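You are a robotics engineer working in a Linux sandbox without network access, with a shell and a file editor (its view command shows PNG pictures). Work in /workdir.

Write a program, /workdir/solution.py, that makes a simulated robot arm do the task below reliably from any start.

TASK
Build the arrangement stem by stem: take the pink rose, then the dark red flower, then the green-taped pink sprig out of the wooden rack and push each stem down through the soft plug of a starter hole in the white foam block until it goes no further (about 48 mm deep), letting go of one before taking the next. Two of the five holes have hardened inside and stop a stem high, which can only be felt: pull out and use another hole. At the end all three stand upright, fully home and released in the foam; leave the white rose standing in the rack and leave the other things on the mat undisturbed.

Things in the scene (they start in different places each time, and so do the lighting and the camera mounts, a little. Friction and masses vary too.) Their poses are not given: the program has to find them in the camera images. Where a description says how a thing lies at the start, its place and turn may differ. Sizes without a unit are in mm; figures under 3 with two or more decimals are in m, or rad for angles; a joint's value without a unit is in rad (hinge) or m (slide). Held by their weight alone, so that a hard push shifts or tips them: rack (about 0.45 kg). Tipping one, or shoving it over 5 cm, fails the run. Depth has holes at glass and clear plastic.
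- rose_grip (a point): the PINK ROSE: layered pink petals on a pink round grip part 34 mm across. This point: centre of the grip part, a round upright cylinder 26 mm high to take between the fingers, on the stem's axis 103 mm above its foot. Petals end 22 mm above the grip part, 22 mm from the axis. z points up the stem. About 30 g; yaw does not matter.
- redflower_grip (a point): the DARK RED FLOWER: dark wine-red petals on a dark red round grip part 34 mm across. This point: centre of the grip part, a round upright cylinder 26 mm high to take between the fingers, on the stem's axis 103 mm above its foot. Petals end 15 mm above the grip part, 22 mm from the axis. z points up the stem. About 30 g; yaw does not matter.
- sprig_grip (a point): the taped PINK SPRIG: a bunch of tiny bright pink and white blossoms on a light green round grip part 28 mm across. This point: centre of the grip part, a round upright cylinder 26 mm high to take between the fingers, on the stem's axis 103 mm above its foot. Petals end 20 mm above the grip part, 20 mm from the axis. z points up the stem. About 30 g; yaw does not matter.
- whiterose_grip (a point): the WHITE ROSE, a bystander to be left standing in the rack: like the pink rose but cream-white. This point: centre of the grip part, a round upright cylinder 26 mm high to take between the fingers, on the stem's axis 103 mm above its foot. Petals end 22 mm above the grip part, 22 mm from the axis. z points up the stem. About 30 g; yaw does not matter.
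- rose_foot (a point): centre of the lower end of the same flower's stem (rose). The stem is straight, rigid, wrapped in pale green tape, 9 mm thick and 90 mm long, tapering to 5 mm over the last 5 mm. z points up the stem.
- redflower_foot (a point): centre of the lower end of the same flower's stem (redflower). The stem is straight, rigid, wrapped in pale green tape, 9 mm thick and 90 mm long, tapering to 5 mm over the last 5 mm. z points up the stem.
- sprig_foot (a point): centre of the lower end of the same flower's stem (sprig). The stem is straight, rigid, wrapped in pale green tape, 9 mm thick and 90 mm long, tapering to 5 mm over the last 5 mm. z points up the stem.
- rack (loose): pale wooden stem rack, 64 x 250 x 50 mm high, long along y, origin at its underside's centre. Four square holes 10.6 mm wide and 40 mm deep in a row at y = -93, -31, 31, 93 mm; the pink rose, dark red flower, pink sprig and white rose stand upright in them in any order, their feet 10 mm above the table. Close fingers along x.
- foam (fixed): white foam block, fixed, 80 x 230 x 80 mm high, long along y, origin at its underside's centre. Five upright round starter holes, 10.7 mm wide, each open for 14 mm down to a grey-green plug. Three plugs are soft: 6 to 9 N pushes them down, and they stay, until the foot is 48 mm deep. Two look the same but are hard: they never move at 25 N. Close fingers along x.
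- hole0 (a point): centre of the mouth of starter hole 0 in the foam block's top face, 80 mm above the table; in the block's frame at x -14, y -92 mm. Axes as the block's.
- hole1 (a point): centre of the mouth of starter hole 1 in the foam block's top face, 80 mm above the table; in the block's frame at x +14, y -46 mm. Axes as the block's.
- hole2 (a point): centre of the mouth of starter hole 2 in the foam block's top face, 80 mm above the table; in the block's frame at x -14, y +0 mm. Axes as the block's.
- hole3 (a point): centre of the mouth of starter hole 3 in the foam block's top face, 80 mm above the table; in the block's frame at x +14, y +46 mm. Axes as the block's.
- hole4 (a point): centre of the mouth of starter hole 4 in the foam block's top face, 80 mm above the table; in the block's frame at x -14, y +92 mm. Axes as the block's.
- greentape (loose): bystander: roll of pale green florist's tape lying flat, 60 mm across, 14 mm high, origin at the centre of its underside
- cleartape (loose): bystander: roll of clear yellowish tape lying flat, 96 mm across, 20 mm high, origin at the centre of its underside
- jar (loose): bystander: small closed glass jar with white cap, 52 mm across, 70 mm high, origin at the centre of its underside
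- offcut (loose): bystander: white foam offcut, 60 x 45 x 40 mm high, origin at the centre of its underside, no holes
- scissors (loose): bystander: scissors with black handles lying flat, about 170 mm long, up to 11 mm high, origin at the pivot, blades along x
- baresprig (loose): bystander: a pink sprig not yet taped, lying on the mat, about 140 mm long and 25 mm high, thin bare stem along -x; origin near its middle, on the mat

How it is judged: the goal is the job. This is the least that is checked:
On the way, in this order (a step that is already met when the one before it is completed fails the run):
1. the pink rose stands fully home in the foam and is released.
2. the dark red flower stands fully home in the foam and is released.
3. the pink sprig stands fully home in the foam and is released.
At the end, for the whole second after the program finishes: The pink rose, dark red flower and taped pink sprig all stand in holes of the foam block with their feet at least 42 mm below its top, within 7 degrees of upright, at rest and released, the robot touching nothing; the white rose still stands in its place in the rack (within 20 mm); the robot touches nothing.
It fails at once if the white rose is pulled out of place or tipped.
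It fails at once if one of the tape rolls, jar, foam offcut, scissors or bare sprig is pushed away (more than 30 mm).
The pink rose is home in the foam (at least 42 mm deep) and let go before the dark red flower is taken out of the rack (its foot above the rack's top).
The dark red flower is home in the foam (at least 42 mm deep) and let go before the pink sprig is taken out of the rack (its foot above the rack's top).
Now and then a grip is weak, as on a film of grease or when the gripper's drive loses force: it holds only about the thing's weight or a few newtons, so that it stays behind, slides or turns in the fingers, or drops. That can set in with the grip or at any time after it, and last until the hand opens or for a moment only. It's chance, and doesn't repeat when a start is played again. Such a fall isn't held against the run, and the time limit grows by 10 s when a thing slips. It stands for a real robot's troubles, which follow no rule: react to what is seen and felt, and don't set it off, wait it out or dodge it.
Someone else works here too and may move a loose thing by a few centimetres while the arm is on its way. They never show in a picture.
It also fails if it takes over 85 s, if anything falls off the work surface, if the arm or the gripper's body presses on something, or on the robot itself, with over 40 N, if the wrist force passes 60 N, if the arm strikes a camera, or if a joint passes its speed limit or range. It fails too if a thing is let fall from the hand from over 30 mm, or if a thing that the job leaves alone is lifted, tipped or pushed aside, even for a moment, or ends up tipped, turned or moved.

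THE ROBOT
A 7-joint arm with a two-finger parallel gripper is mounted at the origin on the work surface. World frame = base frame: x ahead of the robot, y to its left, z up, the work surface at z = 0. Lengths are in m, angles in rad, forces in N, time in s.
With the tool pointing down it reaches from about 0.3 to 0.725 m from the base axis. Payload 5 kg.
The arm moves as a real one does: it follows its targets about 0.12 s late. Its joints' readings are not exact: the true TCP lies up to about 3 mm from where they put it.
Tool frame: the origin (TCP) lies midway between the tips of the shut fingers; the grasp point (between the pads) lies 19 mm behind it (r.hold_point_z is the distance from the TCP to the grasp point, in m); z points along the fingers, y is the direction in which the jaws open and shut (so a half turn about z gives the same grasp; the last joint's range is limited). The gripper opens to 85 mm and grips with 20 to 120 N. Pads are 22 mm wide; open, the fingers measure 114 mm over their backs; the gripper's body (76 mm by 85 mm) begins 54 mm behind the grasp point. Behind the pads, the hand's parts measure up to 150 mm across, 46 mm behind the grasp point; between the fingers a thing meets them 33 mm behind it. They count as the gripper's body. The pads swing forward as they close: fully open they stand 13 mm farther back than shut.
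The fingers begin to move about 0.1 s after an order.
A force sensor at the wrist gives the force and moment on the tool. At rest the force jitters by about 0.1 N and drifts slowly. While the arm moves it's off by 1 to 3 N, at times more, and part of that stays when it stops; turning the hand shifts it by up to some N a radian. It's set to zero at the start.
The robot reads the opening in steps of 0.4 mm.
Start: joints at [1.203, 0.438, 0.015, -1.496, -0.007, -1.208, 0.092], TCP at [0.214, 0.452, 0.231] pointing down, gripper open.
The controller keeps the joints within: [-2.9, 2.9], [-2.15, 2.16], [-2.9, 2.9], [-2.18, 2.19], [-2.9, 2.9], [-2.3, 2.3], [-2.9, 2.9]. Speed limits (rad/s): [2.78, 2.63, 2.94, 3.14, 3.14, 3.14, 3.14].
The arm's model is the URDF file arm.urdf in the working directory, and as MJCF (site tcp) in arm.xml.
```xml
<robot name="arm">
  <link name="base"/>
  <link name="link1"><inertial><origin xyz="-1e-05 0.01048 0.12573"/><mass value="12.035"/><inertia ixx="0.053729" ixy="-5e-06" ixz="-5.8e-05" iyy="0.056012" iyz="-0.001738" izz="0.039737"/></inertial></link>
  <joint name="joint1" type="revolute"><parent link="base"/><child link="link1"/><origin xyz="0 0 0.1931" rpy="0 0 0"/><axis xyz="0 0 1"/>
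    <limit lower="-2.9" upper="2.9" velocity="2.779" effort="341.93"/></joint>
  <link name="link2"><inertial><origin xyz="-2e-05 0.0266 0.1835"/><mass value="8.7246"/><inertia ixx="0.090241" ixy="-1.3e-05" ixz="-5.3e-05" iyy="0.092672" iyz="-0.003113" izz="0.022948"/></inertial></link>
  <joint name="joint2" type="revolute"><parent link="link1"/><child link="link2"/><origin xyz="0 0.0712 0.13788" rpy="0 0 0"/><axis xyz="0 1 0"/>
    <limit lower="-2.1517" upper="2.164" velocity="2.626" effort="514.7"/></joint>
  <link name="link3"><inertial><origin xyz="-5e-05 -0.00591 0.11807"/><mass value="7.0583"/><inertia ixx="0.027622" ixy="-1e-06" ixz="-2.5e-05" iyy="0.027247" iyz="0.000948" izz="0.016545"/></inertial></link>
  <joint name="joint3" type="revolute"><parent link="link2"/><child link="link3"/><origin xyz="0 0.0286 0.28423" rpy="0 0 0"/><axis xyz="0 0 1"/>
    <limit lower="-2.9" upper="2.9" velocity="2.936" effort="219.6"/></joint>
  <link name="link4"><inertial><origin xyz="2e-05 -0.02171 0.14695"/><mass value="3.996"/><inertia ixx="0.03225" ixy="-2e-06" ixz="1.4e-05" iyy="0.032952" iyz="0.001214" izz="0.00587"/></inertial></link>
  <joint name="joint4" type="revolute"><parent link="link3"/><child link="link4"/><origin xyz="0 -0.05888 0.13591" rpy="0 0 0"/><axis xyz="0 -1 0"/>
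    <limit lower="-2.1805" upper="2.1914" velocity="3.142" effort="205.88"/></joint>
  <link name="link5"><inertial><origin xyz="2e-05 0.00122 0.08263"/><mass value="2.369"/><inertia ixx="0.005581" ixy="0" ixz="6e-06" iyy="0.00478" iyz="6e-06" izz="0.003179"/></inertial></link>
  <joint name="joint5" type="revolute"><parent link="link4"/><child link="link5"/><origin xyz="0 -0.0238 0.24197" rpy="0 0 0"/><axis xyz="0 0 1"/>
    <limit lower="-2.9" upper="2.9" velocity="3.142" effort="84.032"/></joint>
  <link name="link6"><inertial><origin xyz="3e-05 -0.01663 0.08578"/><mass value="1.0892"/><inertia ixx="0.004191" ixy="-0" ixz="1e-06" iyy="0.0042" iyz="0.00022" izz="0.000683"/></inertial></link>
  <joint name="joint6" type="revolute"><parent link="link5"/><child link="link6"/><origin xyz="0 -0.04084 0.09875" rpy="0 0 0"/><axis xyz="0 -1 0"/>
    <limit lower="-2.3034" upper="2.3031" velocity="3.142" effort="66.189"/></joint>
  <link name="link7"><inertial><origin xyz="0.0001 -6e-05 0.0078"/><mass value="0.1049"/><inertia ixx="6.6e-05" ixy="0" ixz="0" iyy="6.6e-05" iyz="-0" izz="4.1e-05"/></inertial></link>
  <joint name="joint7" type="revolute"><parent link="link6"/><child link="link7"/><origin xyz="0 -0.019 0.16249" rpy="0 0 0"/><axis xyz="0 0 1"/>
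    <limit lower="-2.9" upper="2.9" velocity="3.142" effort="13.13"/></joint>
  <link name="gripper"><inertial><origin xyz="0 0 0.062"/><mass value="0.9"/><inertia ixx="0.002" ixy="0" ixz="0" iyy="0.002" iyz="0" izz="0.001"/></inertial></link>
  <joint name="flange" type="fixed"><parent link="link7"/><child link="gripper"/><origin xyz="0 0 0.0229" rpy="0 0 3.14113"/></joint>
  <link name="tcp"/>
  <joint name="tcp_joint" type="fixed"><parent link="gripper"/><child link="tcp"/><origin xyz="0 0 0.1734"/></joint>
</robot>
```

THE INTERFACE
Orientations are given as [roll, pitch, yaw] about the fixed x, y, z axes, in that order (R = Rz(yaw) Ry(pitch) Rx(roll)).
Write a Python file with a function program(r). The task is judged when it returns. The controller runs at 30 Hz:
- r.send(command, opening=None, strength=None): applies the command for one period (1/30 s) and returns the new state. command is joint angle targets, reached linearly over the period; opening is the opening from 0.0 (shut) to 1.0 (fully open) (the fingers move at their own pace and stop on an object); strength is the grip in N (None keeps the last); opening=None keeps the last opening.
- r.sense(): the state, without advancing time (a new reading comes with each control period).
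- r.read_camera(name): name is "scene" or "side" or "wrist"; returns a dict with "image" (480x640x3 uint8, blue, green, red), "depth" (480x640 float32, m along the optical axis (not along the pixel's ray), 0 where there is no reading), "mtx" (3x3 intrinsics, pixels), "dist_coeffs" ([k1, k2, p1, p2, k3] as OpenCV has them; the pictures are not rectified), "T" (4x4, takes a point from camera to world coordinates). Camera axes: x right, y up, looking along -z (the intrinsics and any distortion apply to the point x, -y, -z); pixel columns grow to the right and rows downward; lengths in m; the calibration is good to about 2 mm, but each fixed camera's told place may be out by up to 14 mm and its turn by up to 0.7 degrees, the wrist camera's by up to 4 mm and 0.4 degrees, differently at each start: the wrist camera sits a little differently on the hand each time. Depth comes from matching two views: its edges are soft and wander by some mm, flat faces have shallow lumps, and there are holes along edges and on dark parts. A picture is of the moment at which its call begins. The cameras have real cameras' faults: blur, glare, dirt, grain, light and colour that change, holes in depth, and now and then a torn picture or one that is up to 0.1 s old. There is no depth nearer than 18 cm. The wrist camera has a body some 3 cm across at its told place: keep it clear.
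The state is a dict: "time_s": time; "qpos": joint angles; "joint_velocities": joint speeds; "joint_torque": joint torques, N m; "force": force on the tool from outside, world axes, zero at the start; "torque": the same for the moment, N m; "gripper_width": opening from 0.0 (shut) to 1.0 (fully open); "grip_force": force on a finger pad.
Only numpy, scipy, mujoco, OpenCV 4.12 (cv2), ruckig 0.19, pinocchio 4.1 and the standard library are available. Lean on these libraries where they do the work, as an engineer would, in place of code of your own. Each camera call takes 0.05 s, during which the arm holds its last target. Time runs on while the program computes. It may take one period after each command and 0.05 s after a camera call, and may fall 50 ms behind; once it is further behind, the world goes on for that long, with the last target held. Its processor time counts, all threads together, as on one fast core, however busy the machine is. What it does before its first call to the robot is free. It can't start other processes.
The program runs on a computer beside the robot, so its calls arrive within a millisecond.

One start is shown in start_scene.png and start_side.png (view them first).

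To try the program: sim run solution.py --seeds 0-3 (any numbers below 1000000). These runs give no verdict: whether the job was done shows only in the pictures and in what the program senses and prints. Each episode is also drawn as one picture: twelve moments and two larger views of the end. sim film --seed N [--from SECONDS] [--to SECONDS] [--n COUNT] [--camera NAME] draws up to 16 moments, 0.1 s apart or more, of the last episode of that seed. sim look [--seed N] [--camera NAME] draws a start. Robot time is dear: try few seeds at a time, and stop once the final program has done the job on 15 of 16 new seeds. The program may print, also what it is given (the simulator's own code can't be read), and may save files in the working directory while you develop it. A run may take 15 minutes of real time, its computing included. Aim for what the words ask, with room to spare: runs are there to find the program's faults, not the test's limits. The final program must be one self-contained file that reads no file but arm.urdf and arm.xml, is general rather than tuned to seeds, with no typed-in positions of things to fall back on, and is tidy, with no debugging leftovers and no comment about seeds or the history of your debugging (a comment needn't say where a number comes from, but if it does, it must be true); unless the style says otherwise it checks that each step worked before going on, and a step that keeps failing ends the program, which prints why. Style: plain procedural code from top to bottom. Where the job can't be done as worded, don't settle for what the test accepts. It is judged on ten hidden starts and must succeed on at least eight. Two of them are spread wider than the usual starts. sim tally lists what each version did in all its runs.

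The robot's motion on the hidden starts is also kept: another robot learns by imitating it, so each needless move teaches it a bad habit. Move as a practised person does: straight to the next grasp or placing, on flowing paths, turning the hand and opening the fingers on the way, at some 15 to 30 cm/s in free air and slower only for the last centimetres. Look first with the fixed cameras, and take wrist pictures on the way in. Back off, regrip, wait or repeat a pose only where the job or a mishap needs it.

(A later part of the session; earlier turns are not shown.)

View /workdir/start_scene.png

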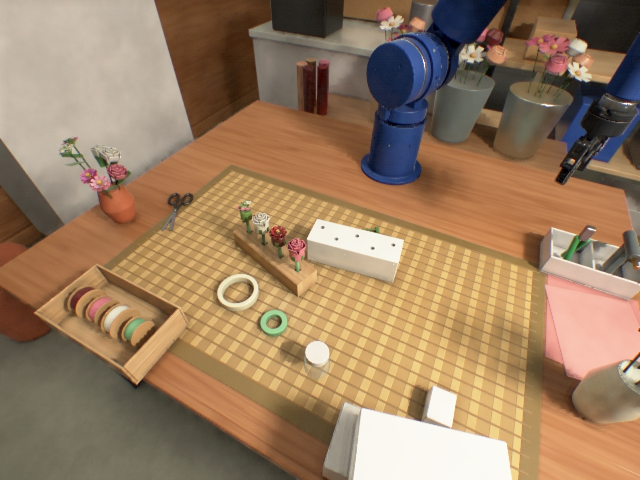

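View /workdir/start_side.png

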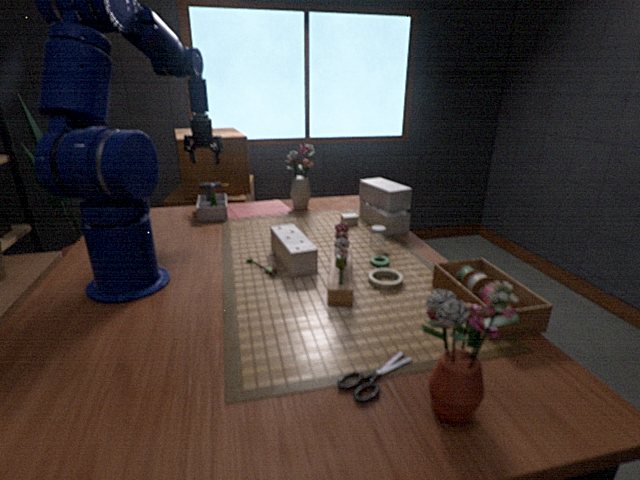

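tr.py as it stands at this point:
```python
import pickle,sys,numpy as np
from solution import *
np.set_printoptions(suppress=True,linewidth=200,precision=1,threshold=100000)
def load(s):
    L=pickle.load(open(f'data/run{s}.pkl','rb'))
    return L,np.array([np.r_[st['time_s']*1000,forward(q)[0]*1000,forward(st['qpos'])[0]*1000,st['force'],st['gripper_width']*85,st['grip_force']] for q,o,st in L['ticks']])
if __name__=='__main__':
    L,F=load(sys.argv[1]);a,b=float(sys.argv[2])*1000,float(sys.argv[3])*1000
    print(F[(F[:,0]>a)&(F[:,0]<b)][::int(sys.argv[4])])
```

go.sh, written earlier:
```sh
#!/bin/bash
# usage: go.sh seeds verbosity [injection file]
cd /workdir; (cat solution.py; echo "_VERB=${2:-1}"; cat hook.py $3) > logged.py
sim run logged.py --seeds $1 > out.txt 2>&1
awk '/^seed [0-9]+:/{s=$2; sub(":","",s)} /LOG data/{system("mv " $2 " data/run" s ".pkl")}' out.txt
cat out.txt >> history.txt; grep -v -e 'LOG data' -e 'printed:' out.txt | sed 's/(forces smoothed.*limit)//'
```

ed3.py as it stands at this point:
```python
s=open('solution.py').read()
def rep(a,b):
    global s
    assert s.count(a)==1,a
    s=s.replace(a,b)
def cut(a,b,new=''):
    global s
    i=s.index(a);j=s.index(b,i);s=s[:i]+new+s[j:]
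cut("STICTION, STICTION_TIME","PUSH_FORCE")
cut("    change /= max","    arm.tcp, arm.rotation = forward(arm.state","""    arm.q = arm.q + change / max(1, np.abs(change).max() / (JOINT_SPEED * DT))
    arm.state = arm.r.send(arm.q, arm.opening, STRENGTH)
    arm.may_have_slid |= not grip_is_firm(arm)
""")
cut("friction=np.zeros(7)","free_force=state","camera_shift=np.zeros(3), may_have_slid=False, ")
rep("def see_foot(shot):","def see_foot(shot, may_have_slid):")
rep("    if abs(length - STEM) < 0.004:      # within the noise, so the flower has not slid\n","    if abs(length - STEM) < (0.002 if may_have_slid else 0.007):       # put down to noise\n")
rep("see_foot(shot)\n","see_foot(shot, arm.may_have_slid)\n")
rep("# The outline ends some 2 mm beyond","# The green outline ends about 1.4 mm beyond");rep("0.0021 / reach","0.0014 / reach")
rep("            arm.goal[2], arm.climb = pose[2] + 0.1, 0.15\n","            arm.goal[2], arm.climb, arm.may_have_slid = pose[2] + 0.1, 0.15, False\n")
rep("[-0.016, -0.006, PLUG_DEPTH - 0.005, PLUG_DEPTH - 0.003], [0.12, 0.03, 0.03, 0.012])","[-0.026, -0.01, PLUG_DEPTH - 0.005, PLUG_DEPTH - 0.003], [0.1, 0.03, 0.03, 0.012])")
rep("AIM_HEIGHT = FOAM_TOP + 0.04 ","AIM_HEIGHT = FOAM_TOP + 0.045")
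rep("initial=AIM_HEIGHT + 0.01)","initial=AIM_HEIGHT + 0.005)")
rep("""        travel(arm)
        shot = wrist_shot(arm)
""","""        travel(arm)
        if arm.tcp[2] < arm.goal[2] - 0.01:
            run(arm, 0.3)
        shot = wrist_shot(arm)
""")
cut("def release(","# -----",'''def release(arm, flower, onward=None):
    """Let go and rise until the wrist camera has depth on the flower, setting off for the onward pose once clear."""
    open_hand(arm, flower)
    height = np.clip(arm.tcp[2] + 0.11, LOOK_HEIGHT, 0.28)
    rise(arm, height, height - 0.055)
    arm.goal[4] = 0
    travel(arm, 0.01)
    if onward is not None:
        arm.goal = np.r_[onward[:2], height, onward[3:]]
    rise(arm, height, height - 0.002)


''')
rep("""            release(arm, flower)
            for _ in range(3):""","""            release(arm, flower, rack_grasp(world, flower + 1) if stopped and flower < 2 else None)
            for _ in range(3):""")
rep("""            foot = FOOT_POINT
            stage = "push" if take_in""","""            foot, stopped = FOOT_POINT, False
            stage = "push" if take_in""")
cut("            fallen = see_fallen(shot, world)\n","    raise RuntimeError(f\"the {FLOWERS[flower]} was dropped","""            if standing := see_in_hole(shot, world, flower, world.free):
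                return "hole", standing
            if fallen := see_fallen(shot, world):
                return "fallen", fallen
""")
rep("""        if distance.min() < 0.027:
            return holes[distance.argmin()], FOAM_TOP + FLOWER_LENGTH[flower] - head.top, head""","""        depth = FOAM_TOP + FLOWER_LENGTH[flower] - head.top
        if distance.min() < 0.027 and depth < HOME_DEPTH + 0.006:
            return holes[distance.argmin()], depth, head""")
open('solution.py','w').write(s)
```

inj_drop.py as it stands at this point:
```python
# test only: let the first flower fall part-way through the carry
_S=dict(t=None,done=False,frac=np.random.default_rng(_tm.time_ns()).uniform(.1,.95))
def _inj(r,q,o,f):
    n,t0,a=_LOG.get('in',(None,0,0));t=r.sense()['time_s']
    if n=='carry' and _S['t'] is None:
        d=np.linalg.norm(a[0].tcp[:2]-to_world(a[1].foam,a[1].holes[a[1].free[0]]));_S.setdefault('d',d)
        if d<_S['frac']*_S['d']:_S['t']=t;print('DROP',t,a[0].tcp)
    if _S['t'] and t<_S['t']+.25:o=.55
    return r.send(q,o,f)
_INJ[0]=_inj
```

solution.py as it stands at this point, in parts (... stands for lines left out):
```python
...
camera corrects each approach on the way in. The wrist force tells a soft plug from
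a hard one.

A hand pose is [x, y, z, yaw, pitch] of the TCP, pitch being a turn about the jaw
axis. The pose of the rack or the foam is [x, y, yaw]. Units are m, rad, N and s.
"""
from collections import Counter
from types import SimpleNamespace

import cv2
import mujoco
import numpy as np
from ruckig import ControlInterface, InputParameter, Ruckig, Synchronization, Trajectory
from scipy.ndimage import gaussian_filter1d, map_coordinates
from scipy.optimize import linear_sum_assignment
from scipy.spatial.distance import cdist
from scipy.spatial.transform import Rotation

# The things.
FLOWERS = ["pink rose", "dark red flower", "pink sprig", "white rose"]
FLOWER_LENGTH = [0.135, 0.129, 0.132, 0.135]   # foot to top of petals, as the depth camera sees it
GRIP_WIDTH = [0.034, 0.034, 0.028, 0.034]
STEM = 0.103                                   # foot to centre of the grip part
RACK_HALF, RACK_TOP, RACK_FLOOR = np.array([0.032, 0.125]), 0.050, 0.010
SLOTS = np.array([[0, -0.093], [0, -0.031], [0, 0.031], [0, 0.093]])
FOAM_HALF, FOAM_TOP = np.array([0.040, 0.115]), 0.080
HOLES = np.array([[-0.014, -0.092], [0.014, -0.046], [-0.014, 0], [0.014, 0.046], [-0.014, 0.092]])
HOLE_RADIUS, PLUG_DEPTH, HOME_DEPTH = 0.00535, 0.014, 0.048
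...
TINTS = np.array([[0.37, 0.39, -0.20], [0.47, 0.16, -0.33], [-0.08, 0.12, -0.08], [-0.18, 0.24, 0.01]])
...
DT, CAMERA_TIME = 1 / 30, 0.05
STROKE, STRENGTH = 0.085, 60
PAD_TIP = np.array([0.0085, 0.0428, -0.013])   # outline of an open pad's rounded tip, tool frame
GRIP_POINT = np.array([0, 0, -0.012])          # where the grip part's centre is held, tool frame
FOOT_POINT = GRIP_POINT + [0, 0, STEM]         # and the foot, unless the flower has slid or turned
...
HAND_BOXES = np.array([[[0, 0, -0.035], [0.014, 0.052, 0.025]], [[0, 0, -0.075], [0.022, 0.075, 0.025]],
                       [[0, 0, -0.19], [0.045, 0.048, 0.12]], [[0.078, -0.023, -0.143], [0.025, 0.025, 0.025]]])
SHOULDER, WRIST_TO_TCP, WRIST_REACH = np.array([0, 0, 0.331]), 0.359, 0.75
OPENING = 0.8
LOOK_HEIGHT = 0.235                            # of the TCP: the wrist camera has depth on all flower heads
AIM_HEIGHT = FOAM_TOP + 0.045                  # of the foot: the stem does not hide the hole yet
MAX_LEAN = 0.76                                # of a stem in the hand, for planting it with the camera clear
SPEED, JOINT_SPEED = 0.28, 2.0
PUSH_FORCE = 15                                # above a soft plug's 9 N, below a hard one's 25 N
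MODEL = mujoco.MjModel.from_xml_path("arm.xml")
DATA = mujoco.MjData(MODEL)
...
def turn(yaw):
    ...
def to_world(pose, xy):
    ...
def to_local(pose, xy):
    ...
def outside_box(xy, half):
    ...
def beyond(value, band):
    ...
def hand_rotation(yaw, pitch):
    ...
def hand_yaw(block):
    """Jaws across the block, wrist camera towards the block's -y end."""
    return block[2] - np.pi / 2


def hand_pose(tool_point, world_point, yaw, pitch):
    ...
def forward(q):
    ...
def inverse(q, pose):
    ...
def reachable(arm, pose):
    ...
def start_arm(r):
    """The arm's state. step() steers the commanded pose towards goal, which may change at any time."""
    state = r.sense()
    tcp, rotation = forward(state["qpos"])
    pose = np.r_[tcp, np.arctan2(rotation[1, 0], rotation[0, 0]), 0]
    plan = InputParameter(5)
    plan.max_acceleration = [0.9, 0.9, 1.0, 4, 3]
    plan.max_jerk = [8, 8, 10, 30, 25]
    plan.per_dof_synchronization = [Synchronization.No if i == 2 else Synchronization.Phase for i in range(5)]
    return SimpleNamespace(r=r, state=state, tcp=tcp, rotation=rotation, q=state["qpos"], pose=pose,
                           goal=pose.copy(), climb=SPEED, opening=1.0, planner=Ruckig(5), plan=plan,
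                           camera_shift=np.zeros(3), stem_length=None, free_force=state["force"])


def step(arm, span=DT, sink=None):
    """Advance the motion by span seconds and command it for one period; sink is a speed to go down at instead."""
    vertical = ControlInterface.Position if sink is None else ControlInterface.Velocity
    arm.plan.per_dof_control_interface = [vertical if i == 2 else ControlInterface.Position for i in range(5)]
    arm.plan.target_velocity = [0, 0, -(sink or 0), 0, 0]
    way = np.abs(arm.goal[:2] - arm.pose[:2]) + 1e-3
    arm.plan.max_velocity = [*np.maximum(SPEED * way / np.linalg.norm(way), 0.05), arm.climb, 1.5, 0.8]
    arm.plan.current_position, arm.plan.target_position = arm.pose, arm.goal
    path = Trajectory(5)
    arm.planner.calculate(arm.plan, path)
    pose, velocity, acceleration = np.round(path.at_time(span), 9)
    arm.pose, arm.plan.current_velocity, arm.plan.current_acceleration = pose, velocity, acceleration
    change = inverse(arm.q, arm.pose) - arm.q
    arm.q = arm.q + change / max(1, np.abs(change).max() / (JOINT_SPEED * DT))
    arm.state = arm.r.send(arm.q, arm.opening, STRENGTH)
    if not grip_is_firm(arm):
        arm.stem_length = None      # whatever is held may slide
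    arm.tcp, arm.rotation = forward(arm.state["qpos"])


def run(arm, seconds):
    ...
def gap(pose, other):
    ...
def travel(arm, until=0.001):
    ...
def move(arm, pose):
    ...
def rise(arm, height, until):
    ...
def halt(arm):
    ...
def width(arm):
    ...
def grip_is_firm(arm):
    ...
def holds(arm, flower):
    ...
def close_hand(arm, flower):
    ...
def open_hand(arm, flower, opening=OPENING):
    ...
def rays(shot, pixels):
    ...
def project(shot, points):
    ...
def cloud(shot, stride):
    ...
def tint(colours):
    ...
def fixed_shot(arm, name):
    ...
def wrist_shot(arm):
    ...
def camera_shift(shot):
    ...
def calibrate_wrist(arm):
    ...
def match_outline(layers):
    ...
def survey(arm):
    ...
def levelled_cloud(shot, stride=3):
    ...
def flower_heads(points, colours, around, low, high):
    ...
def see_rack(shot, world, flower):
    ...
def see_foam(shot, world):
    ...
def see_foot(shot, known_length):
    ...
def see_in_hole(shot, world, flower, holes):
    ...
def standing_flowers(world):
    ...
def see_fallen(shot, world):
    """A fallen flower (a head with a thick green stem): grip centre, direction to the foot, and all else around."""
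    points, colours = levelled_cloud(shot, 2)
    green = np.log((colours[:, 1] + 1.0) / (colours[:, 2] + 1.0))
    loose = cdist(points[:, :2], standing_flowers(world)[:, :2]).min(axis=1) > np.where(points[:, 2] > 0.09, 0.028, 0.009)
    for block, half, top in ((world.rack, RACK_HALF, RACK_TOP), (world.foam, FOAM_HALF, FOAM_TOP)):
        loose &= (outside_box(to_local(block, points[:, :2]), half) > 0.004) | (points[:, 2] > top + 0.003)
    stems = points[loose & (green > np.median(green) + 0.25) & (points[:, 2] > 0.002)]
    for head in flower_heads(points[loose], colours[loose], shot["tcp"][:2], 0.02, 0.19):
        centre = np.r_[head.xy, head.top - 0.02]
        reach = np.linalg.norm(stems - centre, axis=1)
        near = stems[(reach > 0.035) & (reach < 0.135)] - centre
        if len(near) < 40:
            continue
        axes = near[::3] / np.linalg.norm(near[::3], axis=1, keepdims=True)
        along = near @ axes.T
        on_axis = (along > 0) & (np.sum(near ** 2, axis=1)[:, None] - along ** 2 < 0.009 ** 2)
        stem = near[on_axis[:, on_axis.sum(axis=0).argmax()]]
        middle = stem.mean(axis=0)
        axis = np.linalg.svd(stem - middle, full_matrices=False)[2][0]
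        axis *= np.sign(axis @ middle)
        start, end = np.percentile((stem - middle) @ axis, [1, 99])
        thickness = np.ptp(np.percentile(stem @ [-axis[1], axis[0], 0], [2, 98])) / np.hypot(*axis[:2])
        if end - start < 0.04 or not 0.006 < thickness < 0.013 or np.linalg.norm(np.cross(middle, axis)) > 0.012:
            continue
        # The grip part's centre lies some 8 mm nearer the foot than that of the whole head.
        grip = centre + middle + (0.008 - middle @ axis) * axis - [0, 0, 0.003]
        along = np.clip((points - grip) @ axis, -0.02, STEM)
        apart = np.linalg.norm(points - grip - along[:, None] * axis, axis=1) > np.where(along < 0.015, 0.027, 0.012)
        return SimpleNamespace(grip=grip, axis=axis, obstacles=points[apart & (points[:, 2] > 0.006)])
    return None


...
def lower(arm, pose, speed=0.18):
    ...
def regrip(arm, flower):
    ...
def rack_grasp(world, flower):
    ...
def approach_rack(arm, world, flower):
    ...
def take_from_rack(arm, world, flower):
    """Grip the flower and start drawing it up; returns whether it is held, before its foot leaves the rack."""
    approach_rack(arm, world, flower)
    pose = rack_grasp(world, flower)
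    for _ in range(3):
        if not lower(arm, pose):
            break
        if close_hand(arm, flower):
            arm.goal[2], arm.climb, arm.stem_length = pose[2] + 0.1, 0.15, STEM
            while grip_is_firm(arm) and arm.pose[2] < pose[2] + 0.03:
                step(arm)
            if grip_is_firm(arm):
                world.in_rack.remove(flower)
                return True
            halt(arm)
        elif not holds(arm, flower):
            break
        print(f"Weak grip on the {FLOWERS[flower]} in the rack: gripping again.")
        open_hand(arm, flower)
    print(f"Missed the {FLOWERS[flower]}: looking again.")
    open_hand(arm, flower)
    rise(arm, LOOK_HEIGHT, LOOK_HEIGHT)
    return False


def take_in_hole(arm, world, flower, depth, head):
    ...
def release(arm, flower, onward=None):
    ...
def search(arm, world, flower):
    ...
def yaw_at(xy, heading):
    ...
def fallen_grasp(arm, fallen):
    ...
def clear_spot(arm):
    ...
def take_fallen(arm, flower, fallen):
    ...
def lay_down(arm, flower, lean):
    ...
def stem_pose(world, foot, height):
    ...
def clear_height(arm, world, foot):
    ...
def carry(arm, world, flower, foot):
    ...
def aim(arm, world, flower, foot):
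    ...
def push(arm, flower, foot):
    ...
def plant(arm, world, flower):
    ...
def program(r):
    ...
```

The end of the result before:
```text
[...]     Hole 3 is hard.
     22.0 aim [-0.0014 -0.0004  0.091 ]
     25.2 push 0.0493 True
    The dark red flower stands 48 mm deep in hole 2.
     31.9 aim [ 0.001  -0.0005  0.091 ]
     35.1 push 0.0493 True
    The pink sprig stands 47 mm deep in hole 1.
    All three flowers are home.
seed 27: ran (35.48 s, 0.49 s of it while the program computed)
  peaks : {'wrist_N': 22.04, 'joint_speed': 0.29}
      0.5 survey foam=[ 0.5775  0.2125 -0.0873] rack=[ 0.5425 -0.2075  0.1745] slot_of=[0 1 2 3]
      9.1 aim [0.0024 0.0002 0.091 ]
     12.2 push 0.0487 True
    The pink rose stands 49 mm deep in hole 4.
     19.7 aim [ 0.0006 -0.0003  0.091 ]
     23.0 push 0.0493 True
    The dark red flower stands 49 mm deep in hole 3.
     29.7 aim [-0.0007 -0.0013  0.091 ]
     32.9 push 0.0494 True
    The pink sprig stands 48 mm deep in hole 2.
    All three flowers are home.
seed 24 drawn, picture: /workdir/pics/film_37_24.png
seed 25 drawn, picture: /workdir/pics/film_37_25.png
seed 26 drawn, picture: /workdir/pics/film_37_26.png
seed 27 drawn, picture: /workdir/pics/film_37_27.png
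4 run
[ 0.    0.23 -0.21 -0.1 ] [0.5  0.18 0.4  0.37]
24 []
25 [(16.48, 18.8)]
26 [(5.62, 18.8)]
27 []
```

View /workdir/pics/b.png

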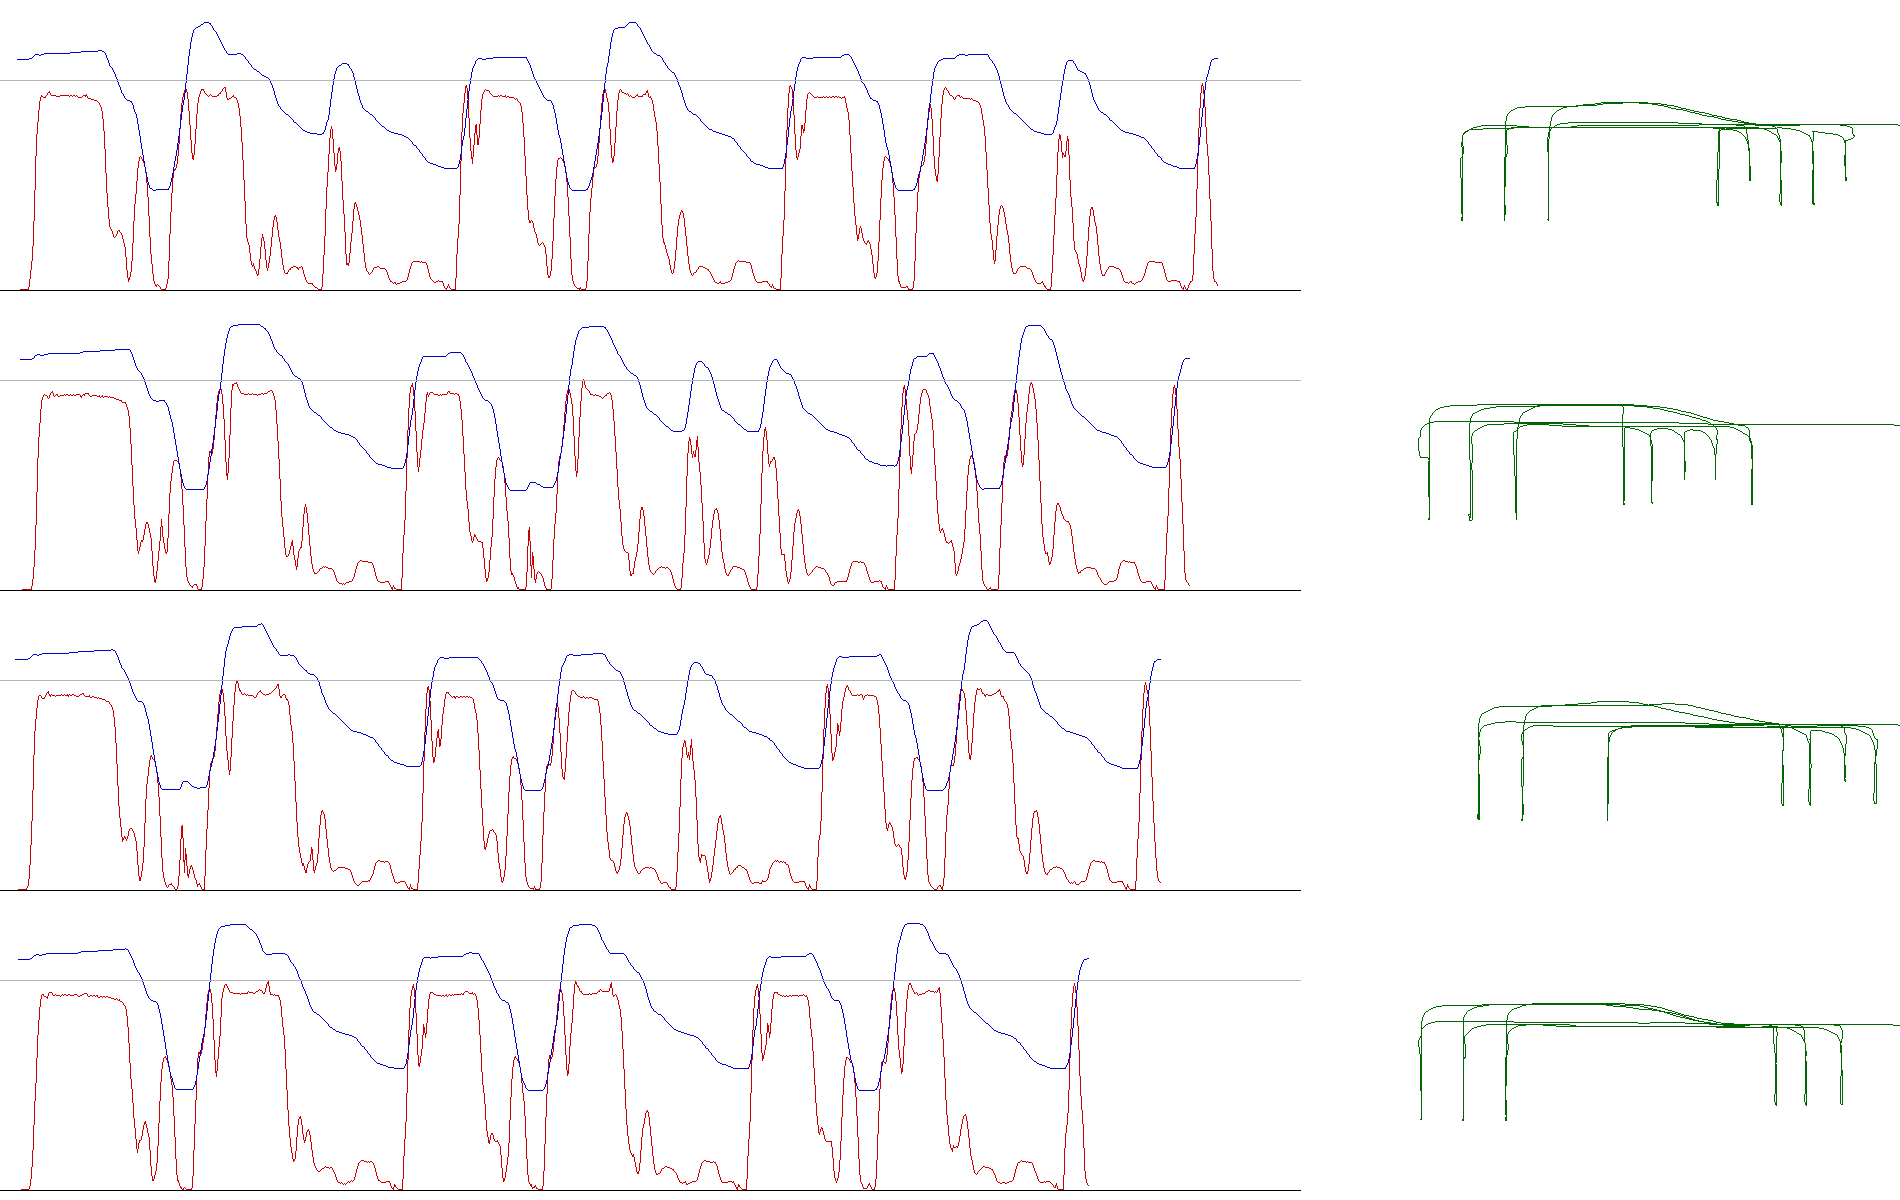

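```bash
cd /workdir; cat > ed6.py <<'E'
exec(open('ed3.py').read().split('cut("STICTION')[0])
rep('''    """Jaws across the block, wrist camera towards the block's -y end."""
    return block[2] - np.pi / 2
''','''    """Jaws across the block and wrist camera towards its -y end, as far as the last joint's range allows."""
    x, y = to_world(block, SLOTS[-1])
    return max(block[2] - np.pi / 2, np.arctan2(y, x) - 2.65)
'''.replace("SLOTS[-1]","np.array([0, 0.1])"))
rep("""    loose = cdist(points[:, :2], standing_flowers(world)[:, :2]).min(axis=1) > np.where(points[:, 2] > 0.09, 0.028, 0.009)
""","""    to_standing = cdist(points[:, :2], standing_flowers(world)[:, :2]).min(axis=1)
    loose = to_standing > np.where(points[:, 2] > 0.09, 0.028, 0.009)
""")
rep("""    arm.planner.calculate(arm.plan, path)
""","""    # Straight lines need the axes in phase; should the planner find no such solution, they run freely.
    for level in (Synchronization.Phase, Synchronization.No):
        arm.plan.per_dof_synchronization = [level, level, Synchronization.No, level, level]
        with suppress(RuckigError):
            if arm.planner.calculate(arm.plan, path) in (Result.Working, Result.Finished):
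                break
    else:
        raise RuntimeError("no motion can be planned")
""")
cut("    plan.per_dof_synchronization = [Synchronization.No if","    return SimpleNamespace(r=r")
rep("InputParameter, Ruckig, Sync","InputParameter, Result, Ruckig, RuckigError, Sync")
rep("from types","from contextlib import suppress\nfrom types")
rep("""in the rack: gripping again.")
        open_hand(arm, flower)
""","""in the rack: gripping again.")
        open_hand(arm, flower)
        arm.goal = pose.copy()
        run(arm, 0.2)
""")
open('solution.py','w').write(s)
E
python ed6.py; python - <<'E'
from tr import *
import solution
print([round(max(x[0][6] for x in load(s)[0]['ticks']),2) for s in (12,18,23,24)])
class R:
    q=np.array([1.203,.438,.015,-1.496,-.007,-1.208,.092])
    def sense(s):return dict(qpos=s.q,force=np.zeros(3),grip_force=0)
    def send(s,q,o,f):s.q=q;return s.sense()
rng=np.random.default_rng(1);a=start_arm(R());n=0;worst=0;e=0
for k in range(3000):
    if k%3==0:b=rng.uniform(-.7,.7);r=rng.uniform(.38,.725);a.goal=np.array([r*np.cos(b),r*np.sin(b),rng.uniform(.1,.28),b-rng.uniform(.5,2.65),0])
    else:a.goal=a.goal+rng.normal(size=5)*10**rng.uniform(-7,-2.5)
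    a.climb=rng.choice([.06,.15,.28])
    for _ in range(rng.integers(1,40)):
        p=a.pose.copy();step(a);n+=1;worst=max(worst,np.linalg.norm((a.pose-p)[:3])*30);e=max(e,np.linalg.norm(a.tcp-a.pose[:3]))
print(n,worst,e,a.q)
E
sed -i "s/if n=='carry' and _S\['t'\] is None:/if n=='carry' and a[2]==_S.setdefault('f',1+_tm.time_ns()\/\/1000%2) and _S['t'] is None:/" inj_drop.py; ./go.sh 28-31 1 inj_drop.py | grep -v -e ' aim \[-\?0.00' -e survey
```

```text
[np.float64(2.51), np.float64(2.53), np.float64(2.36), np.float64(2.15)]
59790 0.3958265374909896 0.0073566861333763936 [ 0.2  0.6 -0.  -1.5  0.  -1.   2.4]
seed 28: ran (36.15 s, 0.43 s of it while the program computed)
  peaks : {'wrist_N': 20.18, 'joint_speed': 0.33}
      8.7 aim [ 0.0014 -0.0007  0.091 ]
     11.8 push 0.0491 True
    The pink rose stands 47 mm deep in hole 4.
     20.9 push 0.0146 True
    Hole 3 is hard.
     21.7 aim [-0.    -0.     0.091]
     24.8 push 0.0486 True
    The dark red flower stands 47 mm deep in hole 2.
     30.4 aim [ 0.0013 -0.0002  0.091 ]
     33.5 push 0.0493 True
    The pink sprig stands 46 mm deep in hole 1.
    All three flowers are home.
seed 29: ran (40.26 s, 0.42 s of it while the program computed)
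  peaks : {'wrist_N': 25.25, 'joint_speed': 0.31}
     10.6 push 0.0464 True
    The pink rose stands 48 mm deep in hole 4.
    Weak grip on the dark red flower in the rack: gripping again.
     22.5 push 0.0451 True
    The dark red flower stands 48 mm deep in hole 3.
     29.1 aim [ 0.0012 -0.0008  0.091 ]
     30.9 push 0.0151 True
    Hole 2 is hard.
     31.9 aim [ 0.0015 -0.0007  0.091 ]
     33.7 push 0.0150 True
    Hole 1 is hard.
     34.6 aim [ 0.0013 -0.0007  0.091 ]
     37.7 push 0.0490 True
    The pink sprig stands 47 mm deep in hole 0.
    All three flowers are home.
seed 30: ran (22.23 s, 0.55 s of it while the program computed)
  peaks : {'wrist_N': 21.24, 'joint_speed': 0.24}
      7.6 aim [ 0.0008 -0.0015  0.091 ]
      9.2 push 0.0144 True
    Hole 4 is hard.
     10.1 aim [ 0.0007 -0.0017  0.091 ]
     13.2 push 0.0487 True
    The pink rose stands 48 mm deep in hole 3.
    DROP 19.2333 [0.4966 0.0861 0.2488]
    Looking for the dark red flower.
     20.6 search fallen grip=[0.3586 0.1759 0.0112] axis=[-0.674  -0.7333 -0.0894]
    Stopping: the dropped flower lies where the hand cannot get around it.
seed 31: ran (19.38 s, 0.58 s of it while the program computed)
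  peaks : {'wrist_N': 20.33, 'joint_speed': 0.31}
      8.4 aim [ 0.0018 -0.0005  0.091 ]
     11.4 push 0.0472 True
    The pink rose stands 48 mm deep in hole 4.
    DROP 16.2083 [0.4773 0.0035 0.2342]
    Looking for the dark red flower.
     17.8 search fallen grip=[0.3822 0.0833 0.0156] axis=[ 0.9704 -0.197  -0.1397]
    Stopping: the dropped flower lies where the hand cannot get around it.
seed 28 drawn, picture: /workdir/pics/film_41_28.png
seed 29 drawn, picture: /workdir/pics/film_41_29.png
seed 30 drawn, picture: /workdir/pics/film_41_30.png
seed 31 drawn, picture: /workdir/pics/film_41_31.png
4 run
```

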